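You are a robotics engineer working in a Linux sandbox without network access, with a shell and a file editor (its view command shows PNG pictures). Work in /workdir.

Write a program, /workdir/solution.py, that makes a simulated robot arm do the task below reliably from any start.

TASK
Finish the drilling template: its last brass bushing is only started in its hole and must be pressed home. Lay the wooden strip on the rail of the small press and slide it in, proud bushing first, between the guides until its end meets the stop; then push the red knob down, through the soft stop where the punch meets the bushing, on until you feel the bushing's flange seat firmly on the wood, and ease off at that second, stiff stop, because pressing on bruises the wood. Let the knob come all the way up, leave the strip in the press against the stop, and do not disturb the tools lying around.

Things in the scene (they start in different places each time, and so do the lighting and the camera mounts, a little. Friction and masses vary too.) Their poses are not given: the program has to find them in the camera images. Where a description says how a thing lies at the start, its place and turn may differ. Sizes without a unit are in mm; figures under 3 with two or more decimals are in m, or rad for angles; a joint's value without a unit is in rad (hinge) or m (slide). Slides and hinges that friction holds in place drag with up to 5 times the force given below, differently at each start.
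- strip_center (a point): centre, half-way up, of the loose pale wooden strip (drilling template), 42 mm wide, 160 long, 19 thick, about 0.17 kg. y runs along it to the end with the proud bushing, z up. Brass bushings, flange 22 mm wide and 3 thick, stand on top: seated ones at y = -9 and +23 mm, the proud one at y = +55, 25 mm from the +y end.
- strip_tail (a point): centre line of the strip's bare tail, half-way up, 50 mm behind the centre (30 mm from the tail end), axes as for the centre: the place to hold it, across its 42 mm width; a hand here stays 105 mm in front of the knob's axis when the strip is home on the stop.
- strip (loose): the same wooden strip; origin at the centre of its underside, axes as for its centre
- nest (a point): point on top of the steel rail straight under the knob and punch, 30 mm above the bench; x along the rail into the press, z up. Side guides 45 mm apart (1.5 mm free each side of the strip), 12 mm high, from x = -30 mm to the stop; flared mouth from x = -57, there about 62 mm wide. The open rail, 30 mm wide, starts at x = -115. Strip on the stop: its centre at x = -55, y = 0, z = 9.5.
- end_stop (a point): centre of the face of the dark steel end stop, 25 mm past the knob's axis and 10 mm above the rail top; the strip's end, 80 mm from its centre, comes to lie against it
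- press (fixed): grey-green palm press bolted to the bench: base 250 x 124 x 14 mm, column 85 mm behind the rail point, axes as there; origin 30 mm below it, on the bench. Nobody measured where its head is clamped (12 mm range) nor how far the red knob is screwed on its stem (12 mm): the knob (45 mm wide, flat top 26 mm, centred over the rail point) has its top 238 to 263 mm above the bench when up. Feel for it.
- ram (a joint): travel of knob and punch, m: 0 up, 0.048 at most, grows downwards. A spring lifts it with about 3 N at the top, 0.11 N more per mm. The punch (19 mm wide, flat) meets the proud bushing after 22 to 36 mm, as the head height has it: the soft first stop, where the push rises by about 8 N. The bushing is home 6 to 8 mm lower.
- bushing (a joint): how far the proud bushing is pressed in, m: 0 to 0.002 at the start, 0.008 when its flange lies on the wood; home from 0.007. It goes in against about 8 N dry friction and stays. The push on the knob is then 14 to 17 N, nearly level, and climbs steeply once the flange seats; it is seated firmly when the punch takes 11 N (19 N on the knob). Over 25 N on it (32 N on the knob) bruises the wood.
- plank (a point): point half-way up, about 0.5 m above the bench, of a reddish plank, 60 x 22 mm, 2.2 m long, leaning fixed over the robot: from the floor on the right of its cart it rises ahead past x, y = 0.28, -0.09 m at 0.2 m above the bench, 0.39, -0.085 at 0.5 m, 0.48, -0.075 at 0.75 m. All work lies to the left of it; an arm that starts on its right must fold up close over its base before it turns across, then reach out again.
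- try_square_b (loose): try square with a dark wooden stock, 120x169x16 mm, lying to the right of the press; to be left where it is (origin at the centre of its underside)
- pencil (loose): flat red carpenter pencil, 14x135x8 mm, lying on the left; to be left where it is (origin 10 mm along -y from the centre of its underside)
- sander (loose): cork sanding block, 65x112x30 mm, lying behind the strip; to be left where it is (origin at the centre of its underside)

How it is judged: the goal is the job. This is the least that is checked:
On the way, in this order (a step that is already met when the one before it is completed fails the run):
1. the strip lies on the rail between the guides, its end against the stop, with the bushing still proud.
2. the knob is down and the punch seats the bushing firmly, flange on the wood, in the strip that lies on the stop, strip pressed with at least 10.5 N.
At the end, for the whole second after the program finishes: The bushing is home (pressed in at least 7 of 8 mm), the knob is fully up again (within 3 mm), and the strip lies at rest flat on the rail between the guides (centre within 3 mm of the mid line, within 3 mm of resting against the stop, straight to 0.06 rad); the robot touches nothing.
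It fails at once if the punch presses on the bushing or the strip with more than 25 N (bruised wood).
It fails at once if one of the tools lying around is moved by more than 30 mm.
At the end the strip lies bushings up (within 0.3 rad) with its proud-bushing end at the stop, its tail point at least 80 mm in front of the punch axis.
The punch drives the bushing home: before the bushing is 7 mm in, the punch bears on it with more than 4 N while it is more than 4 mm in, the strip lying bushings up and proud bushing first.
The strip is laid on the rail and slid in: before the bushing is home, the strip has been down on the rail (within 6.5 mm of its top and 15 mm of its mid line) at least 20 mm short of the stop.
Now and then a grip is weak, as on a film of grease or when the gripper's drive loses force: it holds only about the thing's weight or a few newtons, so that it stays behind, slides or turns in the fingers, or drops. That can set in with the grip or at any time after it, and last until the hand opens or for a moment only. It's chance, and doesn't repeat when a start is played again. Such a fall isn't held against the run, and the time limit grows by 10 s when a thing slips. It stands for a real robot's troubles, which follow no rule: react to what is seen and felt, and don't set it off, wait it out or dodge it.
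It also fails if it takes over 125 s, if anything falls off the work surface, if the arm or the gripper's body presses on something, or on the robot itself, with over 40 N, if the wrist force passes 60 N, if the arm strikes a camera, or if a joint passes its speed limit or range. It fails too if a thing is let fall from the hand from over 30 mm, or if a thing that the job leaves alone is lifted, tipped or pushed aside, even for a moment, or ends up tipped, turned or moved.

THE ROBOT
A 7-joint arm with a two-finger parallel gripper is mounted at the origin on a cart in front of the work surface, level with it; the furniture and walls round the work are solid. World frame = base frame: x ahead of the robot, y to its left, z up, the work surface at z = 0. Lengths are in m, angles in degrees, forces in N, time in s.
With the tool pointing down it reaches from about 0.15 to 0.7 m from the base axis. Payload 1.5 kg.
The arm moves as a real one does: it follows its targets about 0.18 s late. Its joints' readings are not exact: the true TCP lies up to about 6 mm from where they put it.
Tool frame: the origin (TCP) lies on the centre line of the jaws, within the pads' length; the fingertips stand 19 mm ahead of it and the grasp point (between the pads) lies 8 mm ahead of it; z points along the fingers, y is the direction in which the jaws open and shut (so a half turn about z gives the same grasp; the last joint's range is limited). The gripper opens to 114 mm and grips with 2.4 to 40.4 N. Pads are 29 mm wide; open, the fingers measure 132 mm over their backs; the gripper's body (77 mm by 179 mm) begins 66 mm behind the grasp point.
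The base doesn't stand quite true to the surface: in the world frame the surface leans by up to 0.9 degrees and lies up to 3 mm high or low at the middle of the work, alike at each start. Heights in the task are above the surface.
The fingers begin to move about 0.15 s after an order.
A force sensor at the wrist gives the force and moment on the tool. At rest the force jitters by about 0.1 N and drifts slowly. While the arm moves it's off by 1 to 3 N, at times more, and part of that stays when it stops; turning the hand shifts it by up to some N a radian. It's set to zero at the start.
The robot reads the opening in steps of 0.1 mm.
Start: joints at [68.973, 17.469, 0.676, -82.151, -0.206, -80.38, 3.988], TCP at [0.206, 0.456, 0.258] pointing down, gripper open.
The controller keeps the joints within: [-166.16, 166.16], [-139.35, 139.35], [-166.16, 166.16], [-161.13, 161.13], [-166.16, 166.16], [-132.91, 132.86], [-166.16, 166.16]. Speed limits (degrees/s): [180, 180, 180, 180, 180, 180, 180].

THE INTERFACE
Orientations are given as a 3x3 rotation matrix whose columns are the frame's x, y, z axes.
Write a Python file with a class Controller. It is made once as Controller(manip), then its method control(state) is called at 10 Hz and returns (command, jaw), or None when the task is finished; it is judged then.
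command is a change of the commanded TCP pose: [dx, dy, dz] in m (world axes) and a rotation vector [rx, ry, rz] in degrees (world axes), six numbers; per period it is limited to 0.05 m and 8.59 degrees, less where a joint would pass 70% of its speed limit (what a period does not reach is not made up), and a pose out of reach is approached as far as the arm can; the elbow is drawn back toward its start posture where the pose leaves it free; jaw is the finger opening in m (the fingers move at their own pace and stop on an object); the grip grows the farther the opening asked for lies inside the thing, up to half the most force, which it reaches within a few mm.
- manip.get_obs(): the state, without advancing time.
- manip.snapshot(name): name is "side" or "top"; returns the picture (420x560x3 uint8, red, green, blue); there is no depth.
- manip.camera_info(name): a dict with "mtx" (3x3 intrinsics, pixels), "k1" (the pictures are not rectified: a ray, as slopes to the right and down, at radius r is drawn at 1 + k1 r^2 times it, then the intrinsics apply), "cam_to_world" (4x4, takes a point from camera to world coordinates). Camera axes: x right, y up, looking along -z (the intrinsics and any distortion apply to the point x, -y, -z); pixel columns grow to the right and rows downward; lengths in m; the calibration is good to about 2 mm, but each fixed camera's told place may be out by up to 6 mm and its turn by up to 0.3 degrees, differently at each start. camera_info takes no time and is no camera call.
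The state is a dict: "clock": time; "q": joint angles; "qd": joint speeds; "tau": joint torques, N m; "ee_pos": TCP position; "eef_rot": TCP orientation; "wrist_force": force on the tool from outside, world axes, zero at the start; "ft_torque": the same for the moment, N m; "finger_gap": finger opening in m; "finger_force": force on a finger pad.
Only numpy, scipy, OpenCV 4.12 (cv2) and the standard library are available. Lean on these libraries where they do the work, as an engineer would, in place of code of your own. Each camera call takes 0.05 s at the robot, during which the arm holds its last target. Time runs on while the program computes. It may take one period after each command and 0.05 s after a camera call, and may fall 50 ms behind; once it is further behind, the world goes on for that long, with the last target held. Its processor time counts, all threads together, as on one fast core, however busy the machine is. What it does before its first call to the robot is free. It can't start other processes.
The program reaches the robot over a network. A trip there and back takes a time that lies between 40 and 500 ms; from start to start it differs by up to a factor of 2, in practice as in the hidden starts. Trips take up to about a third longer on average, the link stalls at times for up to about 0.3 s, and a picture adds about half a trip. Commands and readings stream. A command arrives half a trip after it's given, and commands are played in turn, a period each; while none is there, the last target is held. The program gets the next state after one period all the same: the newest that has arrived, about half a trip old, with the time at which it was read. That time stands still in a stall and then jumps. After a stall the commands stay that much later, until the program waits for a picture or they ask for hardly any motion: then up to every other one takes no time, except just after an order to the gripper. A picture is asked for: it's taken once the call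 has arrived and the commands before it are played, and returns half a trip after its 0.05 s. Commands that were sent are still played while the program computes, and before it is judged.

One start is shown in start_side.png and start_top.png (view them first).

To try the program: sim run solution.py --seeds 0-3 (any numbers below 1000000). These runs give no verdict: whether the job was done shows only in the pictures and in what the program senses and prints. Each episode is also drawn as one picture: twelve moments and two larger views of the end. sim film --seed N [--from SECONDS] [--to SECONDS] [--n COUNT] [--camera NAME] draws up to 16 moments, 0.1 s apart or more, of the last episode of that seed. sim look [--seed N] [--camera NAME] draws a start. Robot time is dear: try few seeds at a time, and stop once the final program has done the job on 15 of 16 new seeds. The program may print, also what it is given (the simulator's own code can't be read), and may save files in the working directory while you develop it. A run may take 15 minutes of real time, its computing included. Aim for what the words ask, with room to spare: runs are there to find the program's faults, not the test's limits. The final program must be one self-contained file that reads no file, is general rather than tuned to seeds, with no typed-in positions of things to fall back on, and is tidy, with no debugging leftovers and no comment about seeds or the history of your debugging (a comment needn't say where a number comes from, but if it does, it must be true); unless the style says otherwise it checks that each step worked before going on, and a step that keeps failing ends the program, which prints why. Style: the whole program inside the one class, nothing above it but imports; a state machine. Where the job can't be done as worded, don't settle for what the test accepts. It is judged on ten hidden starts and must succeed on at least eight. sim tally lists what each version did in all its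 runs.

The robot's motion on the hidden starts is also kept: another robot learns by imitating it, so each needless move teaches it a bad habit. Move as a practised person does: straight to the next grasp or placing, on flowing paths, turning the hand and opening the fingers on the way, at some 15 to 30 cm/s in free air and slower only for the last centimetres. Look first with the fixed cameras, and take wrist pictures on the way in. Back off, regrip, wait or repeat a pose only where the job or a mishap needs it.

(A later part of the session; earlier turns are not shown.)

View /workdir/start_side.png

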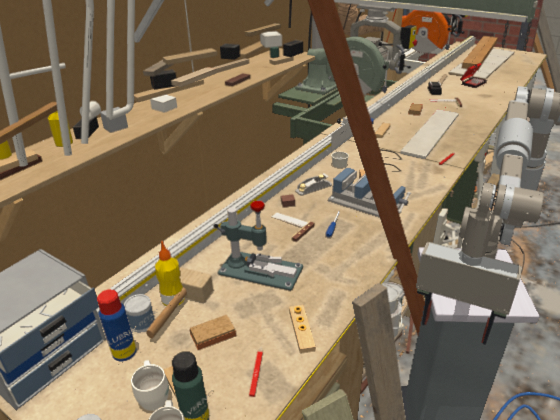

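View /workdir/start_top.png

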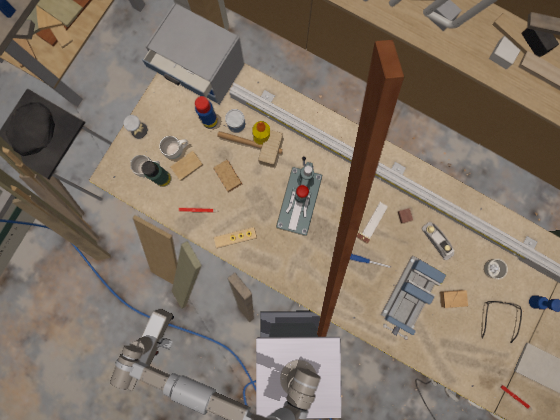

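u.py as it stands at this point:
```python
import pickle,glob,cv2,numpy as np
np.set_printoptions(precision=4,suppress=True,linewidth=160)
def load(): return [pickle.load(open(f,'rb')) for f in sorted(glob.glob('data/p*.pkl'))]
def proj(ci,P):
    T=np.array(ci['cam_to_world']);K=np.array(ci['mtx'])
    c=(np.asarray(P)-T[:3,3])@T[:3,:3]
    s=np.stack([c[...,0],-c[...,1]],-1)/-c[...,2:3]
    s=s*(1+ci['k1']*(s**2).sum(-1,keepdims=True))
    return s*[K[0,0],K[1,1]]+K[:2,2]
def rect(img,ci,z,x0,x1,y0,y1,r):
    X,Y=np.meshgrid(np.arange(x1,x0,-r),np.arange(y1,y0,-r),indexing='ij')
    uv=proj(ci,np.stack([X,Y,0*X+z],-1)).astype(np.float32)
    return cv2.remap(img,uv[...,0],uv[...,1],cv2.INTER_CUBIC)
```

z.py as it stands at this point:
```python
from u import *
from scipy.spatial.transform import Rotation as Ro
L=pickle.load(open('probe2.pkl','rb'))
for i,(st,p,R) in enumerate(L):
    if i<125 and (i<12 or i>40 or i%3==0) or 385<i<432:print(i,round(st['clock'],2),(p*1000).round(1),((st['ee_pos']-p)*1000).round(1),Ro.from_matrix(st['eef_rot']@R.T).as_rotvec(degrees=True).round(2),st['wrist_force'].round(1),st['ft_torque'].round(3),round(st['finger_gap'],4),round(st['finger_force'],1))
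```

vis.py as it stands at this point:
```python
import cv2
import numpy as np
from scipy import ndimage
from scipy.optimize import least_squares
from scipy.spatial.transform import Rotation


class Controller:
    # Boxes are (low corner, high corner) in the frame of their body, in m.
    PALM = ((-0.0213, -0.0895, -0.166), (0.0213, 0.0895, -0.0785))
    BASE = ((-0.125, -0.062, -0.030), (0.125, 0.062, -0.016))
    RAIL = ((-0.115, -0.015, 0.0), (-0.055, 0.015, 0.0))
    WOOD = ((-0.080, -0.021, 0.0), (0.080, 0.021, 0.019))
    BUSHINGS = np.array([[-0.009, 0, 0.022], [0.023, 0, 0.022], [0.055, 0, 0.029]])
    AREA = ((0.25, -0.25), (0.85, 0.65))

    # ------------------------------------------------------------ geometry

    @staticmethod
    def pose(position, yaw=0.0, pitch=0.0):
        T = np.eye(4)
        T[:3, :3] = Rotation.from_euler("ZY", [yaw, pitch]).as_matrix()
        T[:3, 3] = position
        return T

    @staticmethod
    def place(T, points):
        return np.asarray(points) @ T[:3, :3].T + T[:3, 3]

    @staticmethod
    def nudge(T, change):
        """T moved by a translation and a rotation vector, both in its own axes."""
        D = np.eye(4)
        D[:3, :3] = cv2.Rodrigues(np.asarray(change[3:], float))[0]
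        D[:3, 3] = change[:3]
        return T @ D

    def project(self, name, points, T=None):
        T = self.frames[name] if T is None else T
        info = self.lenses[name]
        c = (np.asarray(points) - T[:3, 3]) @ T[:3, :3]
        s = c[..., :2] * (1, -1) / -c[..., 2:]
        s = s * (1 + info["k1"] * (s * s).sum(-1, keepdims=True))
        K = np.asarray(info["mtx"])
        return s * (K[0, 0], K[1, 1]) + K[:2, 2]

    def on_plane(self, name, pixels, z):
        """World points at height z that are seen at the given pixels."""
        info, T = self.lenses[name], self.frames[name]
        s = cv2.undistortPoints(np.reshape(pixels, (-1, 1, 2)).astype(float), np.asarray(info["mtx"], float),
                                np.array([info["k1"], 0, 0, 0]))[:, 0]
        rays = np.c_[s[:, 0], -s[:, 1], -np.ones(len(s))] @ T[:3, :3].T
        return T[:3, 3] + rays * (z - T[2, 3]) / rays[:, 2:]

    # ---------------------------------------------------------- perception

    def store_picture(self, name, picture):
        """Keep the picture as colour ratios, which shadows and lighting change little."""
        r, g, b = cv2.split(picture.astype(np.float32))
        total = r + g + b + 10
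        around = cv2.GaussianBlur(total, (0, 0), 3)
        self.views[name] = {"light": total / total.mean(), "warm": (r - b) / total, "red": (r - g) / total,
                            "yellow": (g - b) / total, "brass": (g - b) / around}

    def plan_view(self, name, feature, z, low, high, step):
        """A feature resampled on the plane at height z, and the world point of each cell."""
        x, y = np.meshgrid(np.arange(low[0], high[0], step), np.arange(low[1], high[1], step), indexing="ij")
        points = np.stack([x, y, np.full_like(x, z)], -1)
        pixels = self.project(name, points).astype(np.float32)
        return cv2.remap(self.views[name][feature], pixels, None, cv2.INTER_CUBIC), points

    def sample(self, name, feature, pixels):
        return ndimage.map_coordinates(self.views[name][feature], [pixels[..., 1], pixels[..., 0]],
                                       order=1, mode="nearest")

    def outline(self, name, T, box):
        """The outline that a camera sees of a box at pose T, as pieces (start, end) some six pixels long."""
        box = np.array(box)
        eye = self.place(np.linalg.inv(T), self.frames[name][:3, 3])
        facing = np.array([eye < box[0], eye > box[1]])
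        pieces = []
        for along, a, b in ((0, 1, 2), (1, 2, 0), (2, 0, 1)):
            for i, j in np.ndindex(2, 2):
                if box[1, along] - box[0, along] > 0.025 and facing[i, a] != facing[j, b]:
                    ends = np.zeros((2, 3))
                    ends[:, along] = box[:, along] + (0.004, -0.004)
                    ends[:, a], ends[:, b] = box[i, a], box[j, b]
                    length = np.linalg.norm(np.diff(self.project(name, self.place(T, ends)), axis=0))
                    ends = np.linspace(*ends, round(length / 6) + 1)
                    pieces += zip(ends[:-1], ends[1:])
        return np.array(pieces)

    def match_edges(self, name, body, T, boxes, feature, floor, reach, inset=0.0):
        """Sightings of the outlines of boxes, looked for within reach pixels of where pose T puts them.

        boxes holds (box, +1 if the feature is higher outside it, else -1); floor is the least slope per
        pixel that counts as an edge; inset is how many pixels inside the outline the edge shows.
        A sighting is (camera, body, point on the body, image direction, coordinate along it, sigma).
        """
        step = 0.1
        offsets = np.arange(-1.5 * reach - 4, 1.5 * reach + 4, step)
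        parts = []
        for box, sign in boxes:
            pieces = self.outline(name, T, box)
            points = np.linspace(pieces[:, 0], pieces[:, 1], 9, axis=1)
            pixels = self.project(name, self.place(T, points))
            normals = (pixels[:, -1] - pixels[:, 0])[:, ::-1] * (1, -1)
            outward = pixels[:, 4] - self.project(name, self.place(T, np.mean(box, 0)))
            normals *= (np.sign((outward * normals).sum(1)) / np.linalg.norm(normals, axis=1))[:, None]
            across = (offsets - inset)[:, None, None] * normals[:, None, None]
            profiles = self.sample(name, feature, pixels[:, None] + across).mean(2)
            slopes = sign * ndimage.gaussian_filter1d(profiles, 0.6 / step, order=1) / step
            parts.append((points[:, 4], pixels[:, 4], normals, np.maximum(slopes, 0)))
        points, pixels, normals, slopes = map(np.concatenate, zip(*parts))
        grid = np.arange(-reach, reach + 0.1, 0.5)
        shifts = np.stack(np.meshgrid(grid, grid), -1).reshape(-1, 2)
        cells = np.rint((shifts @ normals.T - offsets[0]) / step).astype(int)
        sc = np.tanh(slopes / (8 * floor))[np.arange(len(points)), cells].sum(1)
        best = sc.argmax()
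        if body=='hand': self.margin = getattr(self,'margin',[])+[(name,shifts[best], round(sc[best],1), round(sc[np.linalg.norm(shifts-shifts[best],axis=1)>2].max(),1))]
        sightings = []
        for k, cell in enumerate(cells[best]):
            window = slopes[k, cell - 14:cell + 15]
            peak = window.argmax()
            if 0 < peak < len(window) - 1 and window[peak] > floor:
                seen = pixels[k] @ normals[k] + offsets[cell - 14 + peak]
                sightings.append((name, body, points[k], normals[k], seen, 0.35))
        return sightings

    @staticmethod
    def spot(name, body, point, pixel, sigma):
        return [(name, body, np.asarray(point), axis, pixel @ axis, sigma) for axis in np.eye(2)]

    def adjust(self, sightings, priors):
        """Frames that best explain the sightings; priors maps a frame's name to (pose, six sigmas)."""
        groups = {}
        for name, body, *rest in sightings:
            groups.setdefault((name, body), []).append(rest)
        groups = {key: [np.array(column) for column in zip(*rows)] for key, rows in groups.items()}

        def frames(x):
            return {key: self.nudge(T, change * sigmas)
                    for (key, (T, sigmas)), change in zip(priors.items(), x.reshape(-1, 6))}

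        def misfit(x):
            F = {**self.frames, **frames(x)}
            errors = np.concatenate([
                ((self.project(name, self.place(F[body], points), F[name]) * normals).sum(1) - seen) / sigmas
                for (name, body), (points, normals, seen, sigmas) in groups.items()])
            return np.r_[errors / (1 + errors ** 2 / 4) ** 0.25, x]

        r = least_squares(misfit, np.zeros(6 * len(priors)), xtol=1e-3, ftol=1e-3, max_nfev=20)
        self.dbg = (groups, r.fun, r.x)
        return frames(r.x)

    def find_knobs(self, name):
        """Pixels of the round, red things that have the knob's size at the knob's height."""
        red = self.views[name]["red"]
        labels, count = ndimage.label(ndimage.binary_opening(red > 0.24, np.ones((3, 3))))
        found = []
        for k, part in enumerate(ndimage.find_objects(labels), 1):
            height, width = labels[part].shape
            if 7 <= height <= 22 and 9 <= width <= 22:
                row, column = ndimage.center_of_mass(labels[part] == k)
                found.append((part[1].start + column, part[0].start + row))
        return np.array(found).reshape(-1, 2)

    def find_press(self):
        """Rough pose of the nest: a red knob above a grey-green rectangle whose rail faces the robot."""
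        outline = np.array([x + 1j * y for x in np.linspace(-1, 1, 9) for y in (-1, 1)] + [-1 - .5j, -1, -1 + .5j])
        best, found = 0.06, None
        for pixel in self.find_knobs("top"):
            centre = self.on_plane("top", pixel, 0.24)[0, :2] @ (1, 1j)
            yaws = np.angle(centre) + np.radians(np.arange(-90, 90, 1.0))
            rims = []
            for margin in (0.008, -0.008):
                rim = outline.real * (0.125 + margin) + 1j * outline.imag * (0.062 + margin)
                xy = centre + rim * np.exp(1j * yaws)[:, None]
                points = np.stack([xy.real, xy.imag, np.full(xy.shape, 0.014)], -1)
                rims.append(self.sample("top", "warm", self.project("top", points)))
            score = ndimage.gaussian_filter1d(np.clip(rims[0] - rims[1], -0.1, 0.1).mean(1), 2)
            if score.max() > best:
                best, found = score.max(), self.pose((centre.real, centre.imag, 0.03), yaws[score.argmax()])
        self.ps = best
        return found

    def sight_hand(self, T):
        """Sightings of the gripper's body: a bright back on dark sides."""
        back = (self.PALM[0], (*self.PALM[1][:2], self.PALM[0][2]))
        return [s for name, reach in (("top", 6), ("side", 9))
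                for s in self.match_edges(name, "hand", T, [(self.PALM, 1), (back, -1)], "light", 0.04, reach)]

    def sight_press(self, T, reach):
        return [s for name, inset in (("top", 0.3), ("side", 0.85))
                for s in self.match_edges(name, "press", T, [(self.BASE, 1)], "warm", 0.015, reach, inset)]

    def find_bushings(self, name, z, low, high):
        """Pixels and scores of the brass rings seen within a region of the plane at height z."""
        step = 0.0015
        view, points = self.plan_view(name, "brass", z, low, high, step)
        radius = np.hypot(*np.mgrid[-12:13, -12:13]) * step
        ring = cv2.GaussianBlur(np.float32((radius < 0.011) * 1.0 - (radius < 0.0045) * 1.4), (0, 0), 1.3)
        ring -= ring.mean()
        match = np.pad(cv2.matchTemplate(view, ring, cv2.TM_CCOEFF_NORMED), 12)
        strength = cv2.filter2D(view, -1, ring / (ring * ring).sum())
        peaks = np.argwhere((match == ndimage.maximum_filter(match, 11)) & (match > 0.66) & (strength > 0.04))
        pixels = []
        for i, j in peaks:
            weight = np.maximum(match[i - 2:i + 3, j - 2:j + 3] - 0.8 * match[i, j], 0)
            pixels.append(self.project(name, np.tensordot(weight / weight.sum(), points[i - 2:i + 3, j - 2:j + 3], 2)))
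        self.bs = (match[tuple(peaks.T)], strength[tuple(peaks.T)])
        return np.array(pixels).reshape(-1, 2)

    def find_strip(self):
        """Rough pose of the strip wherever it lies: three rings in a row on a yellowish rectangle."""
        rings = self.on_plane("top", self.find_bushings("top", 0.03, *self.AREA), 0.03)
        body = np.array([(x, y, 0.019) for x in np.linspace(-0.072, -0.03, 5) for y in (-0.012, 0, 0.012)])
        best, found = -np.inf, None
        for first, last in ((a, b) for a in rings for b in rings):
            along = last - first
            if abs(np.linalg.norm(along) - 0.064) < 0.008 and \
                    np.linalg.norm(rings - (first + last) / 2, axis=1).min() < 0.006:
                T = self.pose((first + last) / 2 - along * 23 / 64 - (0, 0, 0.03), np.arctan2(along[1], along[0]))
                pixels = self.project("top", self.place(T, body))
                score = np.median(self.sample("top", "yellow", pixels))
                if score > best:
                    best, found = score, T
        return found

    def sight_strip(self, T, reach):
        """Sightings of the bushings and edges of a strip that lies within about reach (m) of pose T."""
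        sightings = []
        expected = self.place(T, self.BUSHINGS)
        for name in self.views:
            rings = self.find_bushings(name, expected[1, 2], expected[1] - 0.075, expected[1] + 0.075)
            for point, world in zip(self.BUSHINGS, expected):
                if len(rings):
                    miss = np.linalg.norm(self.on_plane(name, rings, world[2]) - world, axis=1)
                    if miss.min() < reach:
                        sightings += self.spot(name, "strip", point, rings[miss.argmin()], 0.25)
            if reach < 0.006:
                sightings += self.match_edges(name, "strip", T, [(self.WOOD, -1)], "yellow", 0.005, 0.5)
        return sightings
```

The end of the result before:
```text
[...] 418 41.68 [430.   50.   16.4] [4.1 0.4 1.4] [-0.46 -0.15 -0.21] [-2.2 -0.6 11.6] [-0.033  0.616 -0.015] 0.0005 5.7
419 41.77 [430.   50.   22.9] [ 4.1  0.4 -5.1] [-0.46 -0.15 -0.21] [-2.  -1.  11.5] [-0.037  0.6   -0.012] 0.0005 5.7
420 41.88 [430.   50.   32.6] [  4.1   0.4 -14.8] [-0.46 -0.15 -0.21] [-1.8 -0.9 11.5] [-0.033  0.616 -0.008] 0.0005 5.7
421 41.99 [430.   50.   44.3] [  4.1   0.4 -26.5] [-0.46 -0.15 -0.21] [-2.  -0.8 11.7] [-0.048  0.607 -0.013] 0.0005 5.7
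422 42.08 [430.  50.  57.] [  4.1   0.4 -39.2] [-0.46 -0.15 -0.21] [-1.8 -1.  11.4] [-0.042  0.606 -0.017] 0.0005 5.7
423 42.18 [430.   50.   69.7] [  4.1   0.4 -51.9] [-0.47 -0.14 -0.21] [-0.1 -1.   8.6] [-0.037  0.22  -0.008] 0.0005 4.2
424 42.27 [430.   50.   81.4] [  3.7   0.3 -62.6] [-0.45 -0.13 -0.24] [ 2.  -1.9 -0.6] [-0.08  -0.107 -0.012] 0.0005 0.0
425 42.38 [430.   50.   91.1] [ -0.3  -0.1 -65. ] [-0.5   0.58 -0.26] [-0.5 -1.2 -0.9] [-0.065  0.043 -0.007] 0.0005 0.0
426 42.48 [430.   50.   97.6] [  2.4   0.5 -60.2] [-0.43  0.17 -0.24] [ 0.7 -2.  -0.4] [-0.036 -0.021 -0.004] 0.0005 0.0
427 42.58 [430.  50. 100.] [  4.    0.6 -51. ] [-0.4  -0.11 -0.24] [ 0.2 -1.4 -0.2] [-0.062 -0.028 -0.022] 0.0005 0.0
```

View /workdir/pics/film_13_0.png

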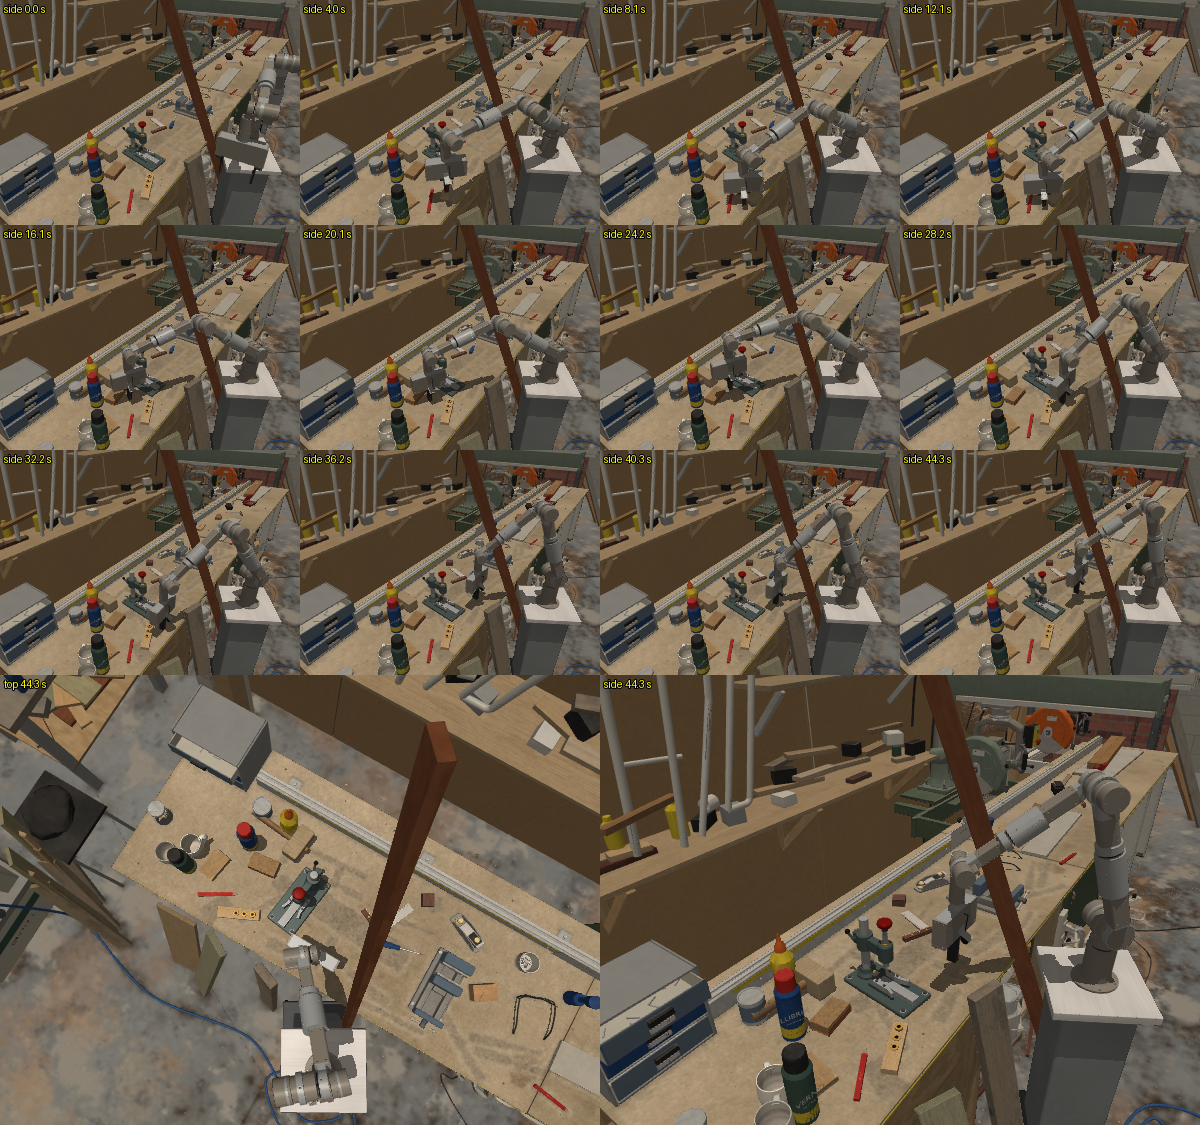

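```bash
cd /workdir; cat > fk.py <<'E'
from u import *
from scipy.spatial.transform import Rotation as Ro
from scipy.optimize import least_squares
def fk(q,x,sg=(1,1,1,-1,1,-1,-1)):
    q=np.radians(np.atleast_2d(q))*sg;R=np.tile(np.eye(3),(len(q),1,1));p=np.zeros((len(q),3));P=[]
    offs=[(0,0,x[0]),(0,0,0),(x[4],0,x[1]),(x[5],0,0),(0,0,x[2]),(x[6],0,0),(0,0,x[3])]
    for i,a in enumerate('zyzyzyz'):
        R=R@Ro.from_euler(a,q[:,i]).as_matrix();p=p+R@np.array(offs[i]);P.append(p)
    return P,R
if __name__=='__main__':
    import itertools
    L=pickle.load(open('probe2.pkl','rb'))[::4]
    q=np.array([l[0]['q'] for l in L]);e=np.array([l[0]['ee_pos'] for l in L]);Z=np.array([l[0]['eef_rot'][:,2] for l in L])
    for s3,s5 in itertools.product((1,-1),(1,-1)):
        sg=(1,1,s3,-1,s5,-1,1)
        r=least_squares(lambda x:np.r_[(fk(q,x,sg)[0][-1]-e).ravel(),(fk(q,x,sg)[1][:,:,2]-Z).ravel()],[.2,.44,.37,.3,0,0,0]);print(sg,r.x,abs(r.fun).max())
    for l in pickle.load(open('probe2.pkl','rb'))[52:114:3]:print(l[0]['q'].round(2),l[0]['tau'].round(1))
E
python3 fk.py
```

```text
(1, 1, 1, -1, 1, -1, 1) [ 4.1345  0.4861  0.3806  4.2762 -0.0262  0.0068  0.0045] 0.06298358942685808
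(1, 1, 1, -1, -1, -1, 1) [-0.2161  0.4433  0.3714 -0.1144 -0.0009  0.0016  0.0013] 0.2717721290919531
(1, 1, -1, -1, 1, -1, 1) [-0.3862  0.4675  0.3711 -0.2437 -0.0089 -0.0209  0.0241] 0.2779212129930576
(1, 1, -1, -1, -1, -1, 1) [-3.0707  0.5618  0.3514 -2.7194 -0.0339 -0.1514  0.1145] 0.10916842942899765
[ 39.91  57.58  -2.21 -47.59   1.75 -75.33 118.53] [ -1.  -22.8  -0.9   6.7  -0.7   0.3   0.1]
[ 39.51  57.97  -1.13 -48.64   0.81 -73.83 118.94] [ -1.  -23.3  -0.8   6.5  -0.7   0.3   0.1]
[ 39.14  57.97  -0.15 -48.91  -0.04 -73.68 119.33] [ -1.  -28.1  -0.7   6.5  -0.7   0.3   0.1]
[ 38.83  57.97   0.64 -49.09  -0.74 -73.64 119.65] [ -0.9 -34.6  -0.6   6.6  -0.7   0.3   0.1]
[ 38.51  57.66   1.47 -49.29  -1.47 -73.56 119.98] [ -1.  -34.   -0.5   6.5  -0.7   0.3   0.1]
[ 38.26  57.54   2.11 -49.48  -2.03 -73.45 120.24] [ -1.  -34.1  -0.5   6.5  -0.7   0.3   0.1]
[ 38.02  57.49   2.7  -49.66  -2.55 -73.34 120.49] [ -1.  -34.1  -0.4   6.5  -0.7   0.3   0.1]
[ 37.81  57.45   3.23 -49.83  -3.02 -73.23 120.7 ] [ -1.  -34.1  -0.4   6.5  -0.7   0.3   0.1]
[ 37.62  57.43   3.69 -49.98  -3.43 -73.12 120.89] [ -1.  -34.1  -0.3   6.5  -0.7   0.3   0.1]
[ 37.45  57.41   4.12 -50.12  -3.8  -73.01 121.07] [ -1.  -34.1  -0.3   6.5  -0.7   0.3   0.1]
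[ 37.31  57.41   4.47 -50.25  -4.11 -72.9  121.22] [ -1.  -34.1  -0.3   6.5  -0.7   0.3   0.1]
[ 37.18  57.41   4.79 -50.37  -4.39 -72.8  121.35] [ -1.  -34.   -0.2   6.5  -0.7   0.3   0.1]
[ 37.07  57.41   5.05 -50.48  -4.63 -72.7  121.47] [ -1.  -33.7  -0.2   6.5  -0.7   0.3   0.1]
[ 36.97  57.41   5.29 -50.58  -4.84 -72.61 121.57] [ -1.  -33.1  -0.2   6.4  -0.7   0.3   0.1]
[ 36.87  57.41   5.52 -50.68  -5.05 -72.5  121.67] [ -1.  -31.9  -0.2   6.4  -0.7   0.3   0.1]
[ 36.79  57.41   5.71 -50.77  -5.22 -72.4  121.75] [ -1.  -30.3  -0.2   6.4  -0.7   0.3   0.1]
[ 36.73  57.41   5.86 -50.85  -5.36 -72.32 121.82] [ -1.  -28.2  -0.2   6.4  -0.7   0.3   0.1]
[ 36.67  57.4    6.02 -50.93  -5.5  -72.21 121.89] [ -1.  -25.   -0.1   6.4  -0.7   0.3   0.1]
[ 36.61  57.41   6.14 -51.    -5.61 -72.12 121.94] [ -1.  -22.2  -0.1   6.3  -0.7   0.3   0.1]
[ 36.56  57.56   6.25 -51.08  -5.72 -72.02 122.  ] [ -1.  -22.5  -0.1   6.4  -0.7   0.3   0.1]
[ 36.53  57.57   6.35 -51.12  -5.81 -71.98 122.04] [ -1.1 -21.1  -0.1   6.   -0.7   0.5   0.1]
```

```bash
cd /workdir; cat > z.py <<'E'
from fk import *
import itertools
L=pickle.load(open('probe2.pkl','rb'))[::4]
q=np.array([l[0]['q'] for l in L]);e=np.array([l[0]['ee_pos'] for l in L]);Z=np.array([l[0]['eef_rot'][:,2] for l in L])
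for s3,s5,s4,s6 in itertools.product((1,-1),repeat=4):
    sg=(1,1,s3,s4,s5,s6,1)
    r=least_squares(lambda x:np.r_[(fk(q,x,sg)[0][-1]-e).ravel(),(fk(q,x,sg)[1][:,:,2]-Z).ravel(),(x-[.2,.44,.37,.3,0,0,0])*1e-4],[.2,.44,.37,.3,0,0,0])
    if abs(r.fun).max()<.1:print(sg,r.x,abs(r.fun).max(), abs(fk(q,r.x,sg)[1][:,:,2]-Z).max())
print(q[::6],e[::6])
E
python3 z.py
```

```text
(1, 1, 1, -1, 1, -1, 1) [ 4.1344  0.4861  0.3806  4.2762 -0.0262  0.0068  0.0045] 0.06298350817226978 5.551115123125783e-16
[[  69.0857   17.4699    0.8324  -82.4325    0.0736  -80.437     3.9459]
 [  51.0999   39.4227  -11.1842  -62.3858    6.83    -78.9389   67.8722]
 [  40.4066   56.2308   -3.7184  -44.0816    2.9638  -80.1334  118.0512]
 [  37.8674   57.4593    3.0907  -49.7807   -2.8942  -73.256   120.6441]
 [  36.83     57.4052    5.6266  -50.7288   -5.1443  -72.4489  121.7135]
 [  36.4839   57.5479    6.5203  -51.1804   -6.0342  -71.9573  122.1377]
 [  27.7981   52.5336    8.904   -46.8507   -7.4683  -81.242   104.7309]
 [  19.5434   56.899     8.3969  -50.1698   -7.7295  -73.6442   86.6418]
 [  19.854    57.3374    7.6013  -50.3571   -7.0972  -72.9209   86.3552]
 [  19.976    57.7334    7.2696  -50.6558   -6.8646  -72.2004   86.2641]
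 [  19.9883   54.3286    7.9565  -44.8457   -6.9166  -81.4086   85.9688]
 [  27.0155   34.7589    5.8215  -88.683    -4.5046  -56.8414   64.5727]
 [  29.0194   37.4436    2.8827  -89.6104   -2.7645  -53.1026   63.2297]
 [  29.7908   38.1929    1.7182  -89.6065   -1.9248  -52.2415   62.5799]
 [  30.117    35.7912    1.2269  -88.011    -1.4702  -56.3907   62.1997]
 [  15.0329   19.1806   -4.6286 -108.1023    1.3503  -52.4108   40.1328]
 [  14.325    25.5143   -3.8489 -112.0281    1.7728  -42.4445   39.8014]
 [  14.2241   26.2456   -3.7301 -112.3664    1.7802  -41.3731   39.8064]] [[0.202  0.4551 0.2555]
 [0.4664 0.423  0.1754]
 [0.5844 0.4309 0.0824]
 [0.5841 0.4304 0.0252]
 [0.5842 0.4305 0.0187]
 [0.5841 0.4305 0.0139]
 [0.6342 0.3432 0.1036]
 [0.6839 0.2504 0.0279]
 [0.6841 0.2504 0.0214]
 [0.6841 0.2504 0.0146]
 [0.684  0.2506 0.094 ]
 [0.5044 0.2601 0.0551]
 [0.5041 0.2604 0.0246]
 [0.5047 0.2608 0.0177]
 [0.504  0.2601 0.0501]
 [0.4348 0.0506 0.0927]
 [0.4341 0.0504 0.0253]
 [0.4341 0.0504 0.0182]]
```

```bash
cd /workdir; cat > z.py <<'E'
from fk import *
L=pickle.load(open('probe2.pkl','rb'))
q=np.radians([l[0]['q'] for l in L])*(1,1,1,-1,1,-1,1);e=np.array([l[0]['ee_pos'] for l in L])
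R=np.tile(np.eye(3),(len(q),1,1));A=[]
for i,a in enumerate('zyzyzyz'):
    R=R@Ro.from_euler(a,q[:,i]).as_matrix();A.append(R)
A=np.concatenate(A,2).reshape(-1,21);x=np.linalg.lstsq(A,e.ravel(),rcond=1e-9)[0];print(x.reshape(7,3),abs(A@x-e.ravel()).max())
E
python3 z.py
```

```text
[[-0.      0.0288  0.202 ]
 [-0.      0.0288  0.2192]
 [ 0.     -0.0281  0.2192]
 [-0.     -0.0281  0.1859]
 [ 0.     -0.0174  0.1859]
 [ 0.     -0.0174  0.1502]
 [-0.     -0.      0.1502]] 2.4216739724636227e-15
```

```bash
cd /workdir; cat > fk.py <<'E'
from u import *
from scipy.spatial.transform import Rotation as Ro
O=np.array([[0,0,.202],[0,.0576,0],[0,0,.4384],[0,-.0562,0],[0,0,.3718],[0,-.0348,0],[0,0,.3004]])
def fk(q):
    q=np.radians(np.atleast_2d(q))*(1,1,1,-1,1,-1,1);R=np.tile(np.eye(3),(len(q),1,1));p=np.zeros((len(q),3));P=[]
    for i,a in enumerate('zyzyzyz'):
        R=R@Ro.from_euler(a,q[:,i]).as_matrix();p=p+R@O[i];P.append(p)
    return np.stack(P,1),R
def plank(q):
    P,_=fk(q);best=1
    pl=np.array([[.28,-.09,.2],[.48,-.075,.75]]);pp=np.linspace(pl[0]-(pl[1]-pl[0])*.4,pl[1],80)
    out=[]
    for a,b in ((1,2),(3,4),(5,6)):
        s=np.linspace(P[:,a],P[:,b],30,axis=1);out.append(np.linalg.norm(s[:,:,None]-pp,axis=-1).min())
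    return np.array(out)
if __name__=='__main__':
    L=pickle.load(open('probe2.pkl','rb'))
    dq=np.array([68.973,17.469,0.676,-82.151,-0.206,-80.38,3.988])-L[0][0]['q']
    for i in (0,110,210,310,410):
        q=L[i][0]['q'];a,R=fk(q);b,R2=fk(q+dq);print(a[0,-1],L[i][0]['ee_pos'],(b-a)[0,-1]*1000,Ro.from_matrix(R2[0]@R[0].T).as_rotvec(degrees=True),plank(q))
E
python3 fk.py
```

```text
[0.2022 0.4551 0.2554] [0.202  0.4551 0.2555] [4.08   0.4216 2.0363] [ 0.2062 -0.42   -0.2578] [0.3342 0.4178 0.552 ]
[0.5843 0.4303 0.0139] [0.5841 0.4304 0.014 ] [ 4.5119 -2.0348  2.0464] [-0.0867 -0.5136 -0.1761] [0.311  0.314  0.5732]
[0.6842 0.2503 0.0159] [0.6841 0.2504 0.016 ] [ 3.7585 -3.2412  2.0516] [-0.2258 -0.4693 -0.1824] [0.2538 0.2136 0.4785]
[0.5047 0.2606 0.0181] [0.5046 0.2607 0.0182] [ 4.3038 -1.8666  1.7519] [-0.0958 -0.4552 -0.1117] [0.3147 0.2672 0.387 ]
[0.4341 0.0502 0.0178] [0.4341 0.0504 0.0179] [ 3.506  -2.4899  1.4854] [-0.1881 -0.3794 -0.0769] [0.2987 0.1582 0.1729]
```

```bash
cd /workdir; python3 - <<'E'
v=open('vis.py').read()
geo=v[v.index("    # ------------------------------------------------------------ geometry"):v.index("    def find_strip")]
import re
geo=geo.replace("        self.dbg = (groups, r.fun, r.x)\n","").replace("        self.ps = best\n","").replace("        self.bs = (match[tuple(peaks.T)], strength[tuple(peaks.T)])\n","")
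geo=re.sub(r"        if body=='hand'.*\n","",geo)
geo=geo.replace("""        sc = np.tanh(slopes / (8 * floor))[np.arange(len(points)), cells].sum(1)
        best = sc.argmax()
""","""        best = np.tanh(slopes / (8 * floor))[np.arange(len(points)), cells].sum(1).argmax()
""")
head='''import cv2
import numpy as np
from scipy import ndimage
from scipy.optimize import least_squares
from scipy.spatial.transform import Rotation


class Controller:
    PERIOD = 0.1
    # Boxes are (low corner, high corner) in the frame of their body, in m.
    PALM = ((-0.0213, -0.0895, -0.164), (0.0213, 0.0895, -0.0765))
    BASE = ((-0.125, -0.062, -0.030), (0.125, 0.062, -0.016))
    WOOD = ((-0.080, -0.021, 0.0), (0.080, 0.021, 0.019))
    BUSHINGS = np.array([[-0.009, 0, 0.022], [0.023, 0, 0.022], [0.055, 0, 0.029]])
    AREA = ((0.25, -0.25), (0.85, 0.65))
    BENCH = (0.0042, -0.009, -0.0075)
    DOWN = np.diag([1.0, -1.0, -1.0, 1.0])

    def __init__(self, manip):
        self.manip = manip
        self.lenses = {name: manip.camera_info(name) for name in ("top", "side")}
        self.frames = {name: np.array(info["cam_to_world"]) for name, info in self.lenses.items()}
        self.views = {}
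        self.obs = self.target = self.jaw = None
        self.state = "survey"
        self.steps = self.survey()

    def control(self, state):
        self.obs = state
        if self.target is None:
            self.target, self.jaw = self.hand(), state["finger_gap"]
        while True:
            try:
                pose = next(self.steps)
                break
            except StopIteration as end:
                self.state = end.value
                if self.state is None:
                    return None
                self.steps = getattr(self, self.state)()
        turn = Rotation.from_matrix(pose[:3, :3] @ self.target[:3, :3].T).as_rotvec(degrees=True)
        command = np.r_[pose[:3, 3] - self.target[:3, 3], turn]
        self.target = pose
        return command, self.jaw

    # -------------------------------------------------------------- states

    def survey(self):
        yield from self.hold(4)
        self.look("top", "side")
        hand = self.target = self.hand()
        priors = {name: (self.frames[name], np.repeat([0.004, 0.003], 3)) for name in self.lenses}
        priors["hand"] = (hand, np.repeat([0.001, 0.004], 3))
        palm = self.sight_hand(hand)
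        self.frames.update(self.adjust(palm, priors))
        press, strip = self.find_press(), self.find_strip()
        lying = np.array([0.02, 0.02, 0.0015, 0.003, 0.003, 0.1])
        priors["press"] = (self.on_bench(press, 0.03), lying)
        priors["strip"] = (self.on_bench(strip, 0.0), lying)
        self.frames.update(self.adjust(palm + self.sight_press(priors["press"][0], 6) + self.sight_strip(priors["strip"][0], 0.014), priors))
        self.frames.update(self.adjust(palm + self.sight_press(self.frames["press"], 1) + self.sight_strip(self.frames["strip"], 0.005), priors))
        self.nest = self.on_bench(self.frames["press"], 0.03)
        self.strip = self.on_bench(self.frames["strip"], 0.0)
        heights = np.arange(0.19, 0.245, 0.0005)
        stem = self.project("side", self.place(self.frames["press"], np.outer(heights, (0, 0, 1))))
        miss = np.linalg.norm(stem[:, None] - self.find_knobs("side"), axis=2).min(1)
        self.knob_height = heights[miss.argmin()]
        print(self.nest[:3, 3], self.strip[:3, 3], self.knob_height, miss.min(), self.frames["press"][2, 3], self.frames["strip"][2, 3])
        return "grasp"

    def grasp(self):
        goal = self.strip @ self.pose((-0.05, 0, 0.0235)) @ self.DOWN
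        self.jaw = 0.066
        yield from self.move(goal, [goal[:3, 3] + (0, 0, 0.14), goal[:3, 3] + (0, 0, 0.08)], turned=0.8)
        yield from self.hold(1)
        self.jaw = 0.030
        for _ in range(25):
            yield self.target
            if self.obs["finger_force"] > 12:
                break
        self.grip = np.linalg.inv(goal) @ self.strip
        return "carry"

    def holding(self, x, z):
        return self.nest @ self.pose((x, 0, z)) @ np.linalg.inv(self.grip)

    def carry(self):
        goal = self.holding(-0.148, 0.008)
        start = self.target[:3, 3]
        yield from self.move(goal, [start + (0, 0, 0.09), goal[:3, 3] + (0, 0, 0.05)], speed=0.2, turning=(0.15, 0.85))
        yield from self.hold(3)
        self.look("top", "side")
        expected = self.hand() @ self.grip
        prior = {"strip": (expected, np.array([0.01, 0.005, 0.004, 0.005, 0.05, 0.01]))}
        T = self.adjust(self.sight_strip(expected, 0.012), prior)["strip"]
        S = self.sight_strip(T, 0.005)
        T = self.adjust(S, prior)["strip"]
        E = np.linalg.inv(expected) @ T
        print("held", len(S), [(s[0], s[2][0]) for s in S if s[5] < .3][::2], E[:3, 3] * 1000, Rotation.from_matrix(E[:3, :3]).as_rotvec(degrees=True))
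        self.grip = self.grip @ self.pose((E[0, 3], E[1, 3], 0))
        return "lay"

    def lay(self):
        yield from self.move(self.holding(-0.148, 0.003), speed=0.03)
        rest = self.obs["wrist_force"].copy()
        yield from self.creep(-self.nest[:3, 2], 0.005, 0.003, 0.003, lambda: self.obs["wrist_force"][2] - rest[2] > 2)
        yield from self.hold(8)
        self.z = self.place(np.linalg.inv(self.nest), (self.target @ self.grip)[:3, 3])[2]
        print("laid", self.z)
        return "slide"

    def slide(self):
        yield from self.move(self.holding(-0.061, 0), speed=0.06)
        yield from self.hold(6)
        rest = self.obs["wrist_force"].copy()
        along = self.nest[:3, 0]
        yield from self.creep(along, 0.012, 0.005, 0.0025, lambda: (rest - self.obs["wrist_force"]) @ along > 3)
        yield from self.hold(6)
        print("stop", self.place(np.linalg.inv(self.nest), (self.hand() @ self.grip)[:3, 3]))
        self.jaw = 0.058
        yield from self.hold(4)
        return "rise"

    def rise(self):
        goal = self.nest @ self.pose((0, 0, self.knob_height + 0.020), 0, -np.radians(15)) @ self.DOWN @ self.pose((0.008, 0, -0.019))
        start = self.target[:3, 3]
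        top = goal[2, 3] + 0.06
        for pose in self.move(goal, [(*start[:2], top - 0.05), (*start[:2], top), (*goal[:2, 3], top - .02)], turning=(0.3, 0.9)):
            if pose[2, 3] > start[2] + 0.05:
                self.jaw = 0.0
            yield pose
        yield from self.hold(3)
        self.look("side", "top")
        return "press"

    def press(self):
        rest = self.obs["wrist_force"].copy()
        push = lambda: self.obs["wrist_force"][2] - rest[2]
        down = -self.nest[:3, 2]
        hover = self.target
        yield from self.creep(down, 0.025, 0.01, 0.008, lambda: push() > 2)
        yield from self.creep(down, 0.045, 0.005, 0.003, lambda: push() > 10)
        yield from self.creep(down, 0.014, 0.001, 0.002, lambda: push() > 20)
        yield from self.hold(8)
        yield from self.move(hover, speed=0.05)
        yield from self.hold(8)
        self.look("side", "top")

    # -------------------------------------------------------------- motion

    def hand(self):
        T = np.eye(4)
        T[:3, :3], T[:3, 3] = self.obs["eef_rot"], self.obs["ee_pos"]
        return T

    def hold(self, periods):
        for _ in range(periods):
            yield self.target

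    def move(self, goal, via=(), speed=0.28, turning=(0.0, 1.0), turned=None):
        if turned: turning = (0, turned)
        start = self.target
        u = np.linspace(0, 1, 200)
        curve = BPoly(np.array([start[:3, 3], *via, goal[:3, 3]])[:, None], [0, 1])
        travel = np.r_[0, np.cumsum(np.linalg.norm(np.diff(curve(u), axis=0), axis=1))] + 1e-6 * u
        turn = Rotation.from_matrix(goal[:3, :3] @ start[:3, :3].T).as_rotvec()
        share = np.clip((travel / travel[-1] - turning[0]) / (turning[1] - turning[0]), 0, 1)
        share = 0.5 * share + 0.5 * share ** 2 * (3 - 2 * share)
        middle = (travel[1:] + travel[:-1]) / 2
        pace = np.minimum(speed, np.sqrt(np.minimum(1.0 * middle, 0.35 * (travel[-1] - middle))))
        spans = np.maximum(np.diff(travel) / pace, np.diff(share) * np.linalg.norm(turn) / np.radians(78))
        times = np.r_[0, np.cumsum(spans)]
        for t in np.linspace(0, times[-1], int(times[-1] / self.PERIOD) + 2)[1:]:
            pose = np.eye(4)
            pose[:3, :3] = Rotation.from_rotvec(turn * np.interp(t, times, share)).as_matrix() @ start[:3, :3]
            pose[:3, 3] = curve(np.interp(t, times, u))
            yield pose

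    def creep(self, direction, distance, speed, leash, felt):
        while not felt():
            lead = (self.target[:3, 3] - self.obs["ee_pos"]) @ direction
            step = np.clip(leash - lead, 0, speed * self.PERIOD)
            distance -= step
            if distance < 0:
                return False
            yield self.pose(direction * step) @ self.target
        return True

    def look(self, *names):
        for name in names:
            self.store_picture(name, self.manip.snapshot(name))
        self.obs = self.manip.get_obs()

    def on_bench(self, T, height):
        level, *slope = self.BENCH
        flat = self.pose((*T[:2, 3], level + T[:2, 3] @ slope + height))
        return self.nudge(flat, (0, 0, 0, slope[1], -slope[0], 0)) @ self.pose((0, 0, 0), np.arctan2(T[1, 0], T[0, 0]))

'''
open('solution.py','w').write((head+geo+v[v.index("    def find_strip"):]).replace("from scipy.optimize","from scipy.interpolate import BPoly\nfrom scipy.optimize"))
E
cat > mkdev.py <<'E'
import sys
s=open('solution.py').read().replace('class Controller:','class Base:')
s+='''

import pickle,os,time
np.set_printoptions(precision=4,suppress=True,linewidth=170)
class Spy:
    def __init__(s,m,c): s.m=m;s.c=c
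    def camera_info(s,n): return s.m.camera_info(n)
    def get_obs(s): return s.m.get_obs()
    def snapshot(s,n):
        im=s.m.snapshot(n); s.c.pics.append((s.c.state,n,im,s.m.get_obs(),len(s.c.log))); return im
class Controller(Base):
    def __init__(s,m):
        s.log=[];s.pics=[];s.last=None
        super().__init__(Spy(m,s))
    def control(s,st):
        try: r=super().control(st)
        except Exception:
            import traceback;print(traceback.format_exc());r=None
        if s.state!=s.last: print('[%.1f %s]'%(st['clock'],s.state),end=' ');s.last=s.state
        s.log.append((st,s.target,s.jaw,s.state))
        if r is None:
            d={k:v for k,v in s.__dict__.items() if k not in('manip','steps','views')}
            key=int(abs(s.lenses['top']['cam_to_world'][0][3])*1e6)%100000
            fn='/workdir/runs/%d_%05d.pkl'%(time.time(),key);pickle.dump(d,open(fn,'wb'));print(fn)
        else: r=s.inject(r)
        return r
    def inject(s,r): return r
'''
if len(sys.argv)>1: s+=open(sys.argv[1]).read()
open('dev.py','w').write(s)
E
mkdir -p runs; python3 mkdev.py; sim run dev.py --seeds 0
```

```text
seed 0: stopped at 125.01 s: out of time (125.01 s, 0.23 s of it while the program computed)
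  peaks (forces smoothed over 0.04 s; joint_speed as a share of its limit): {'wrist_N': 7.37, 'joint_speed': 0.43}
  printed:
    [0.0 survey] [0.6286 0.0933 0.0278] [ 0.58    0.3264 -0.0035] 0.20500000000000002 0.6580968757604148 0.026916292346366277 -0.005258322060743722
    [0.3 grasp] [5.7 carry] held 32 [('top', np.float64(-0.009)), ('top', np.float64(0.023)), ('top', np.float64(0.055))] [ 1.2953 -1.5467 -0.7334] [-0.0058  1.5653 -0.4717]
    [8.0 lay] laid -0.001960526019857148
    [12.8 slide] stop [-0.0579  0.0026  0.0007]
    [17.2 rise] [19.8 press] 
seed 0 drawn, picture: /workdir/pics/film_14_0.png
1 run
```

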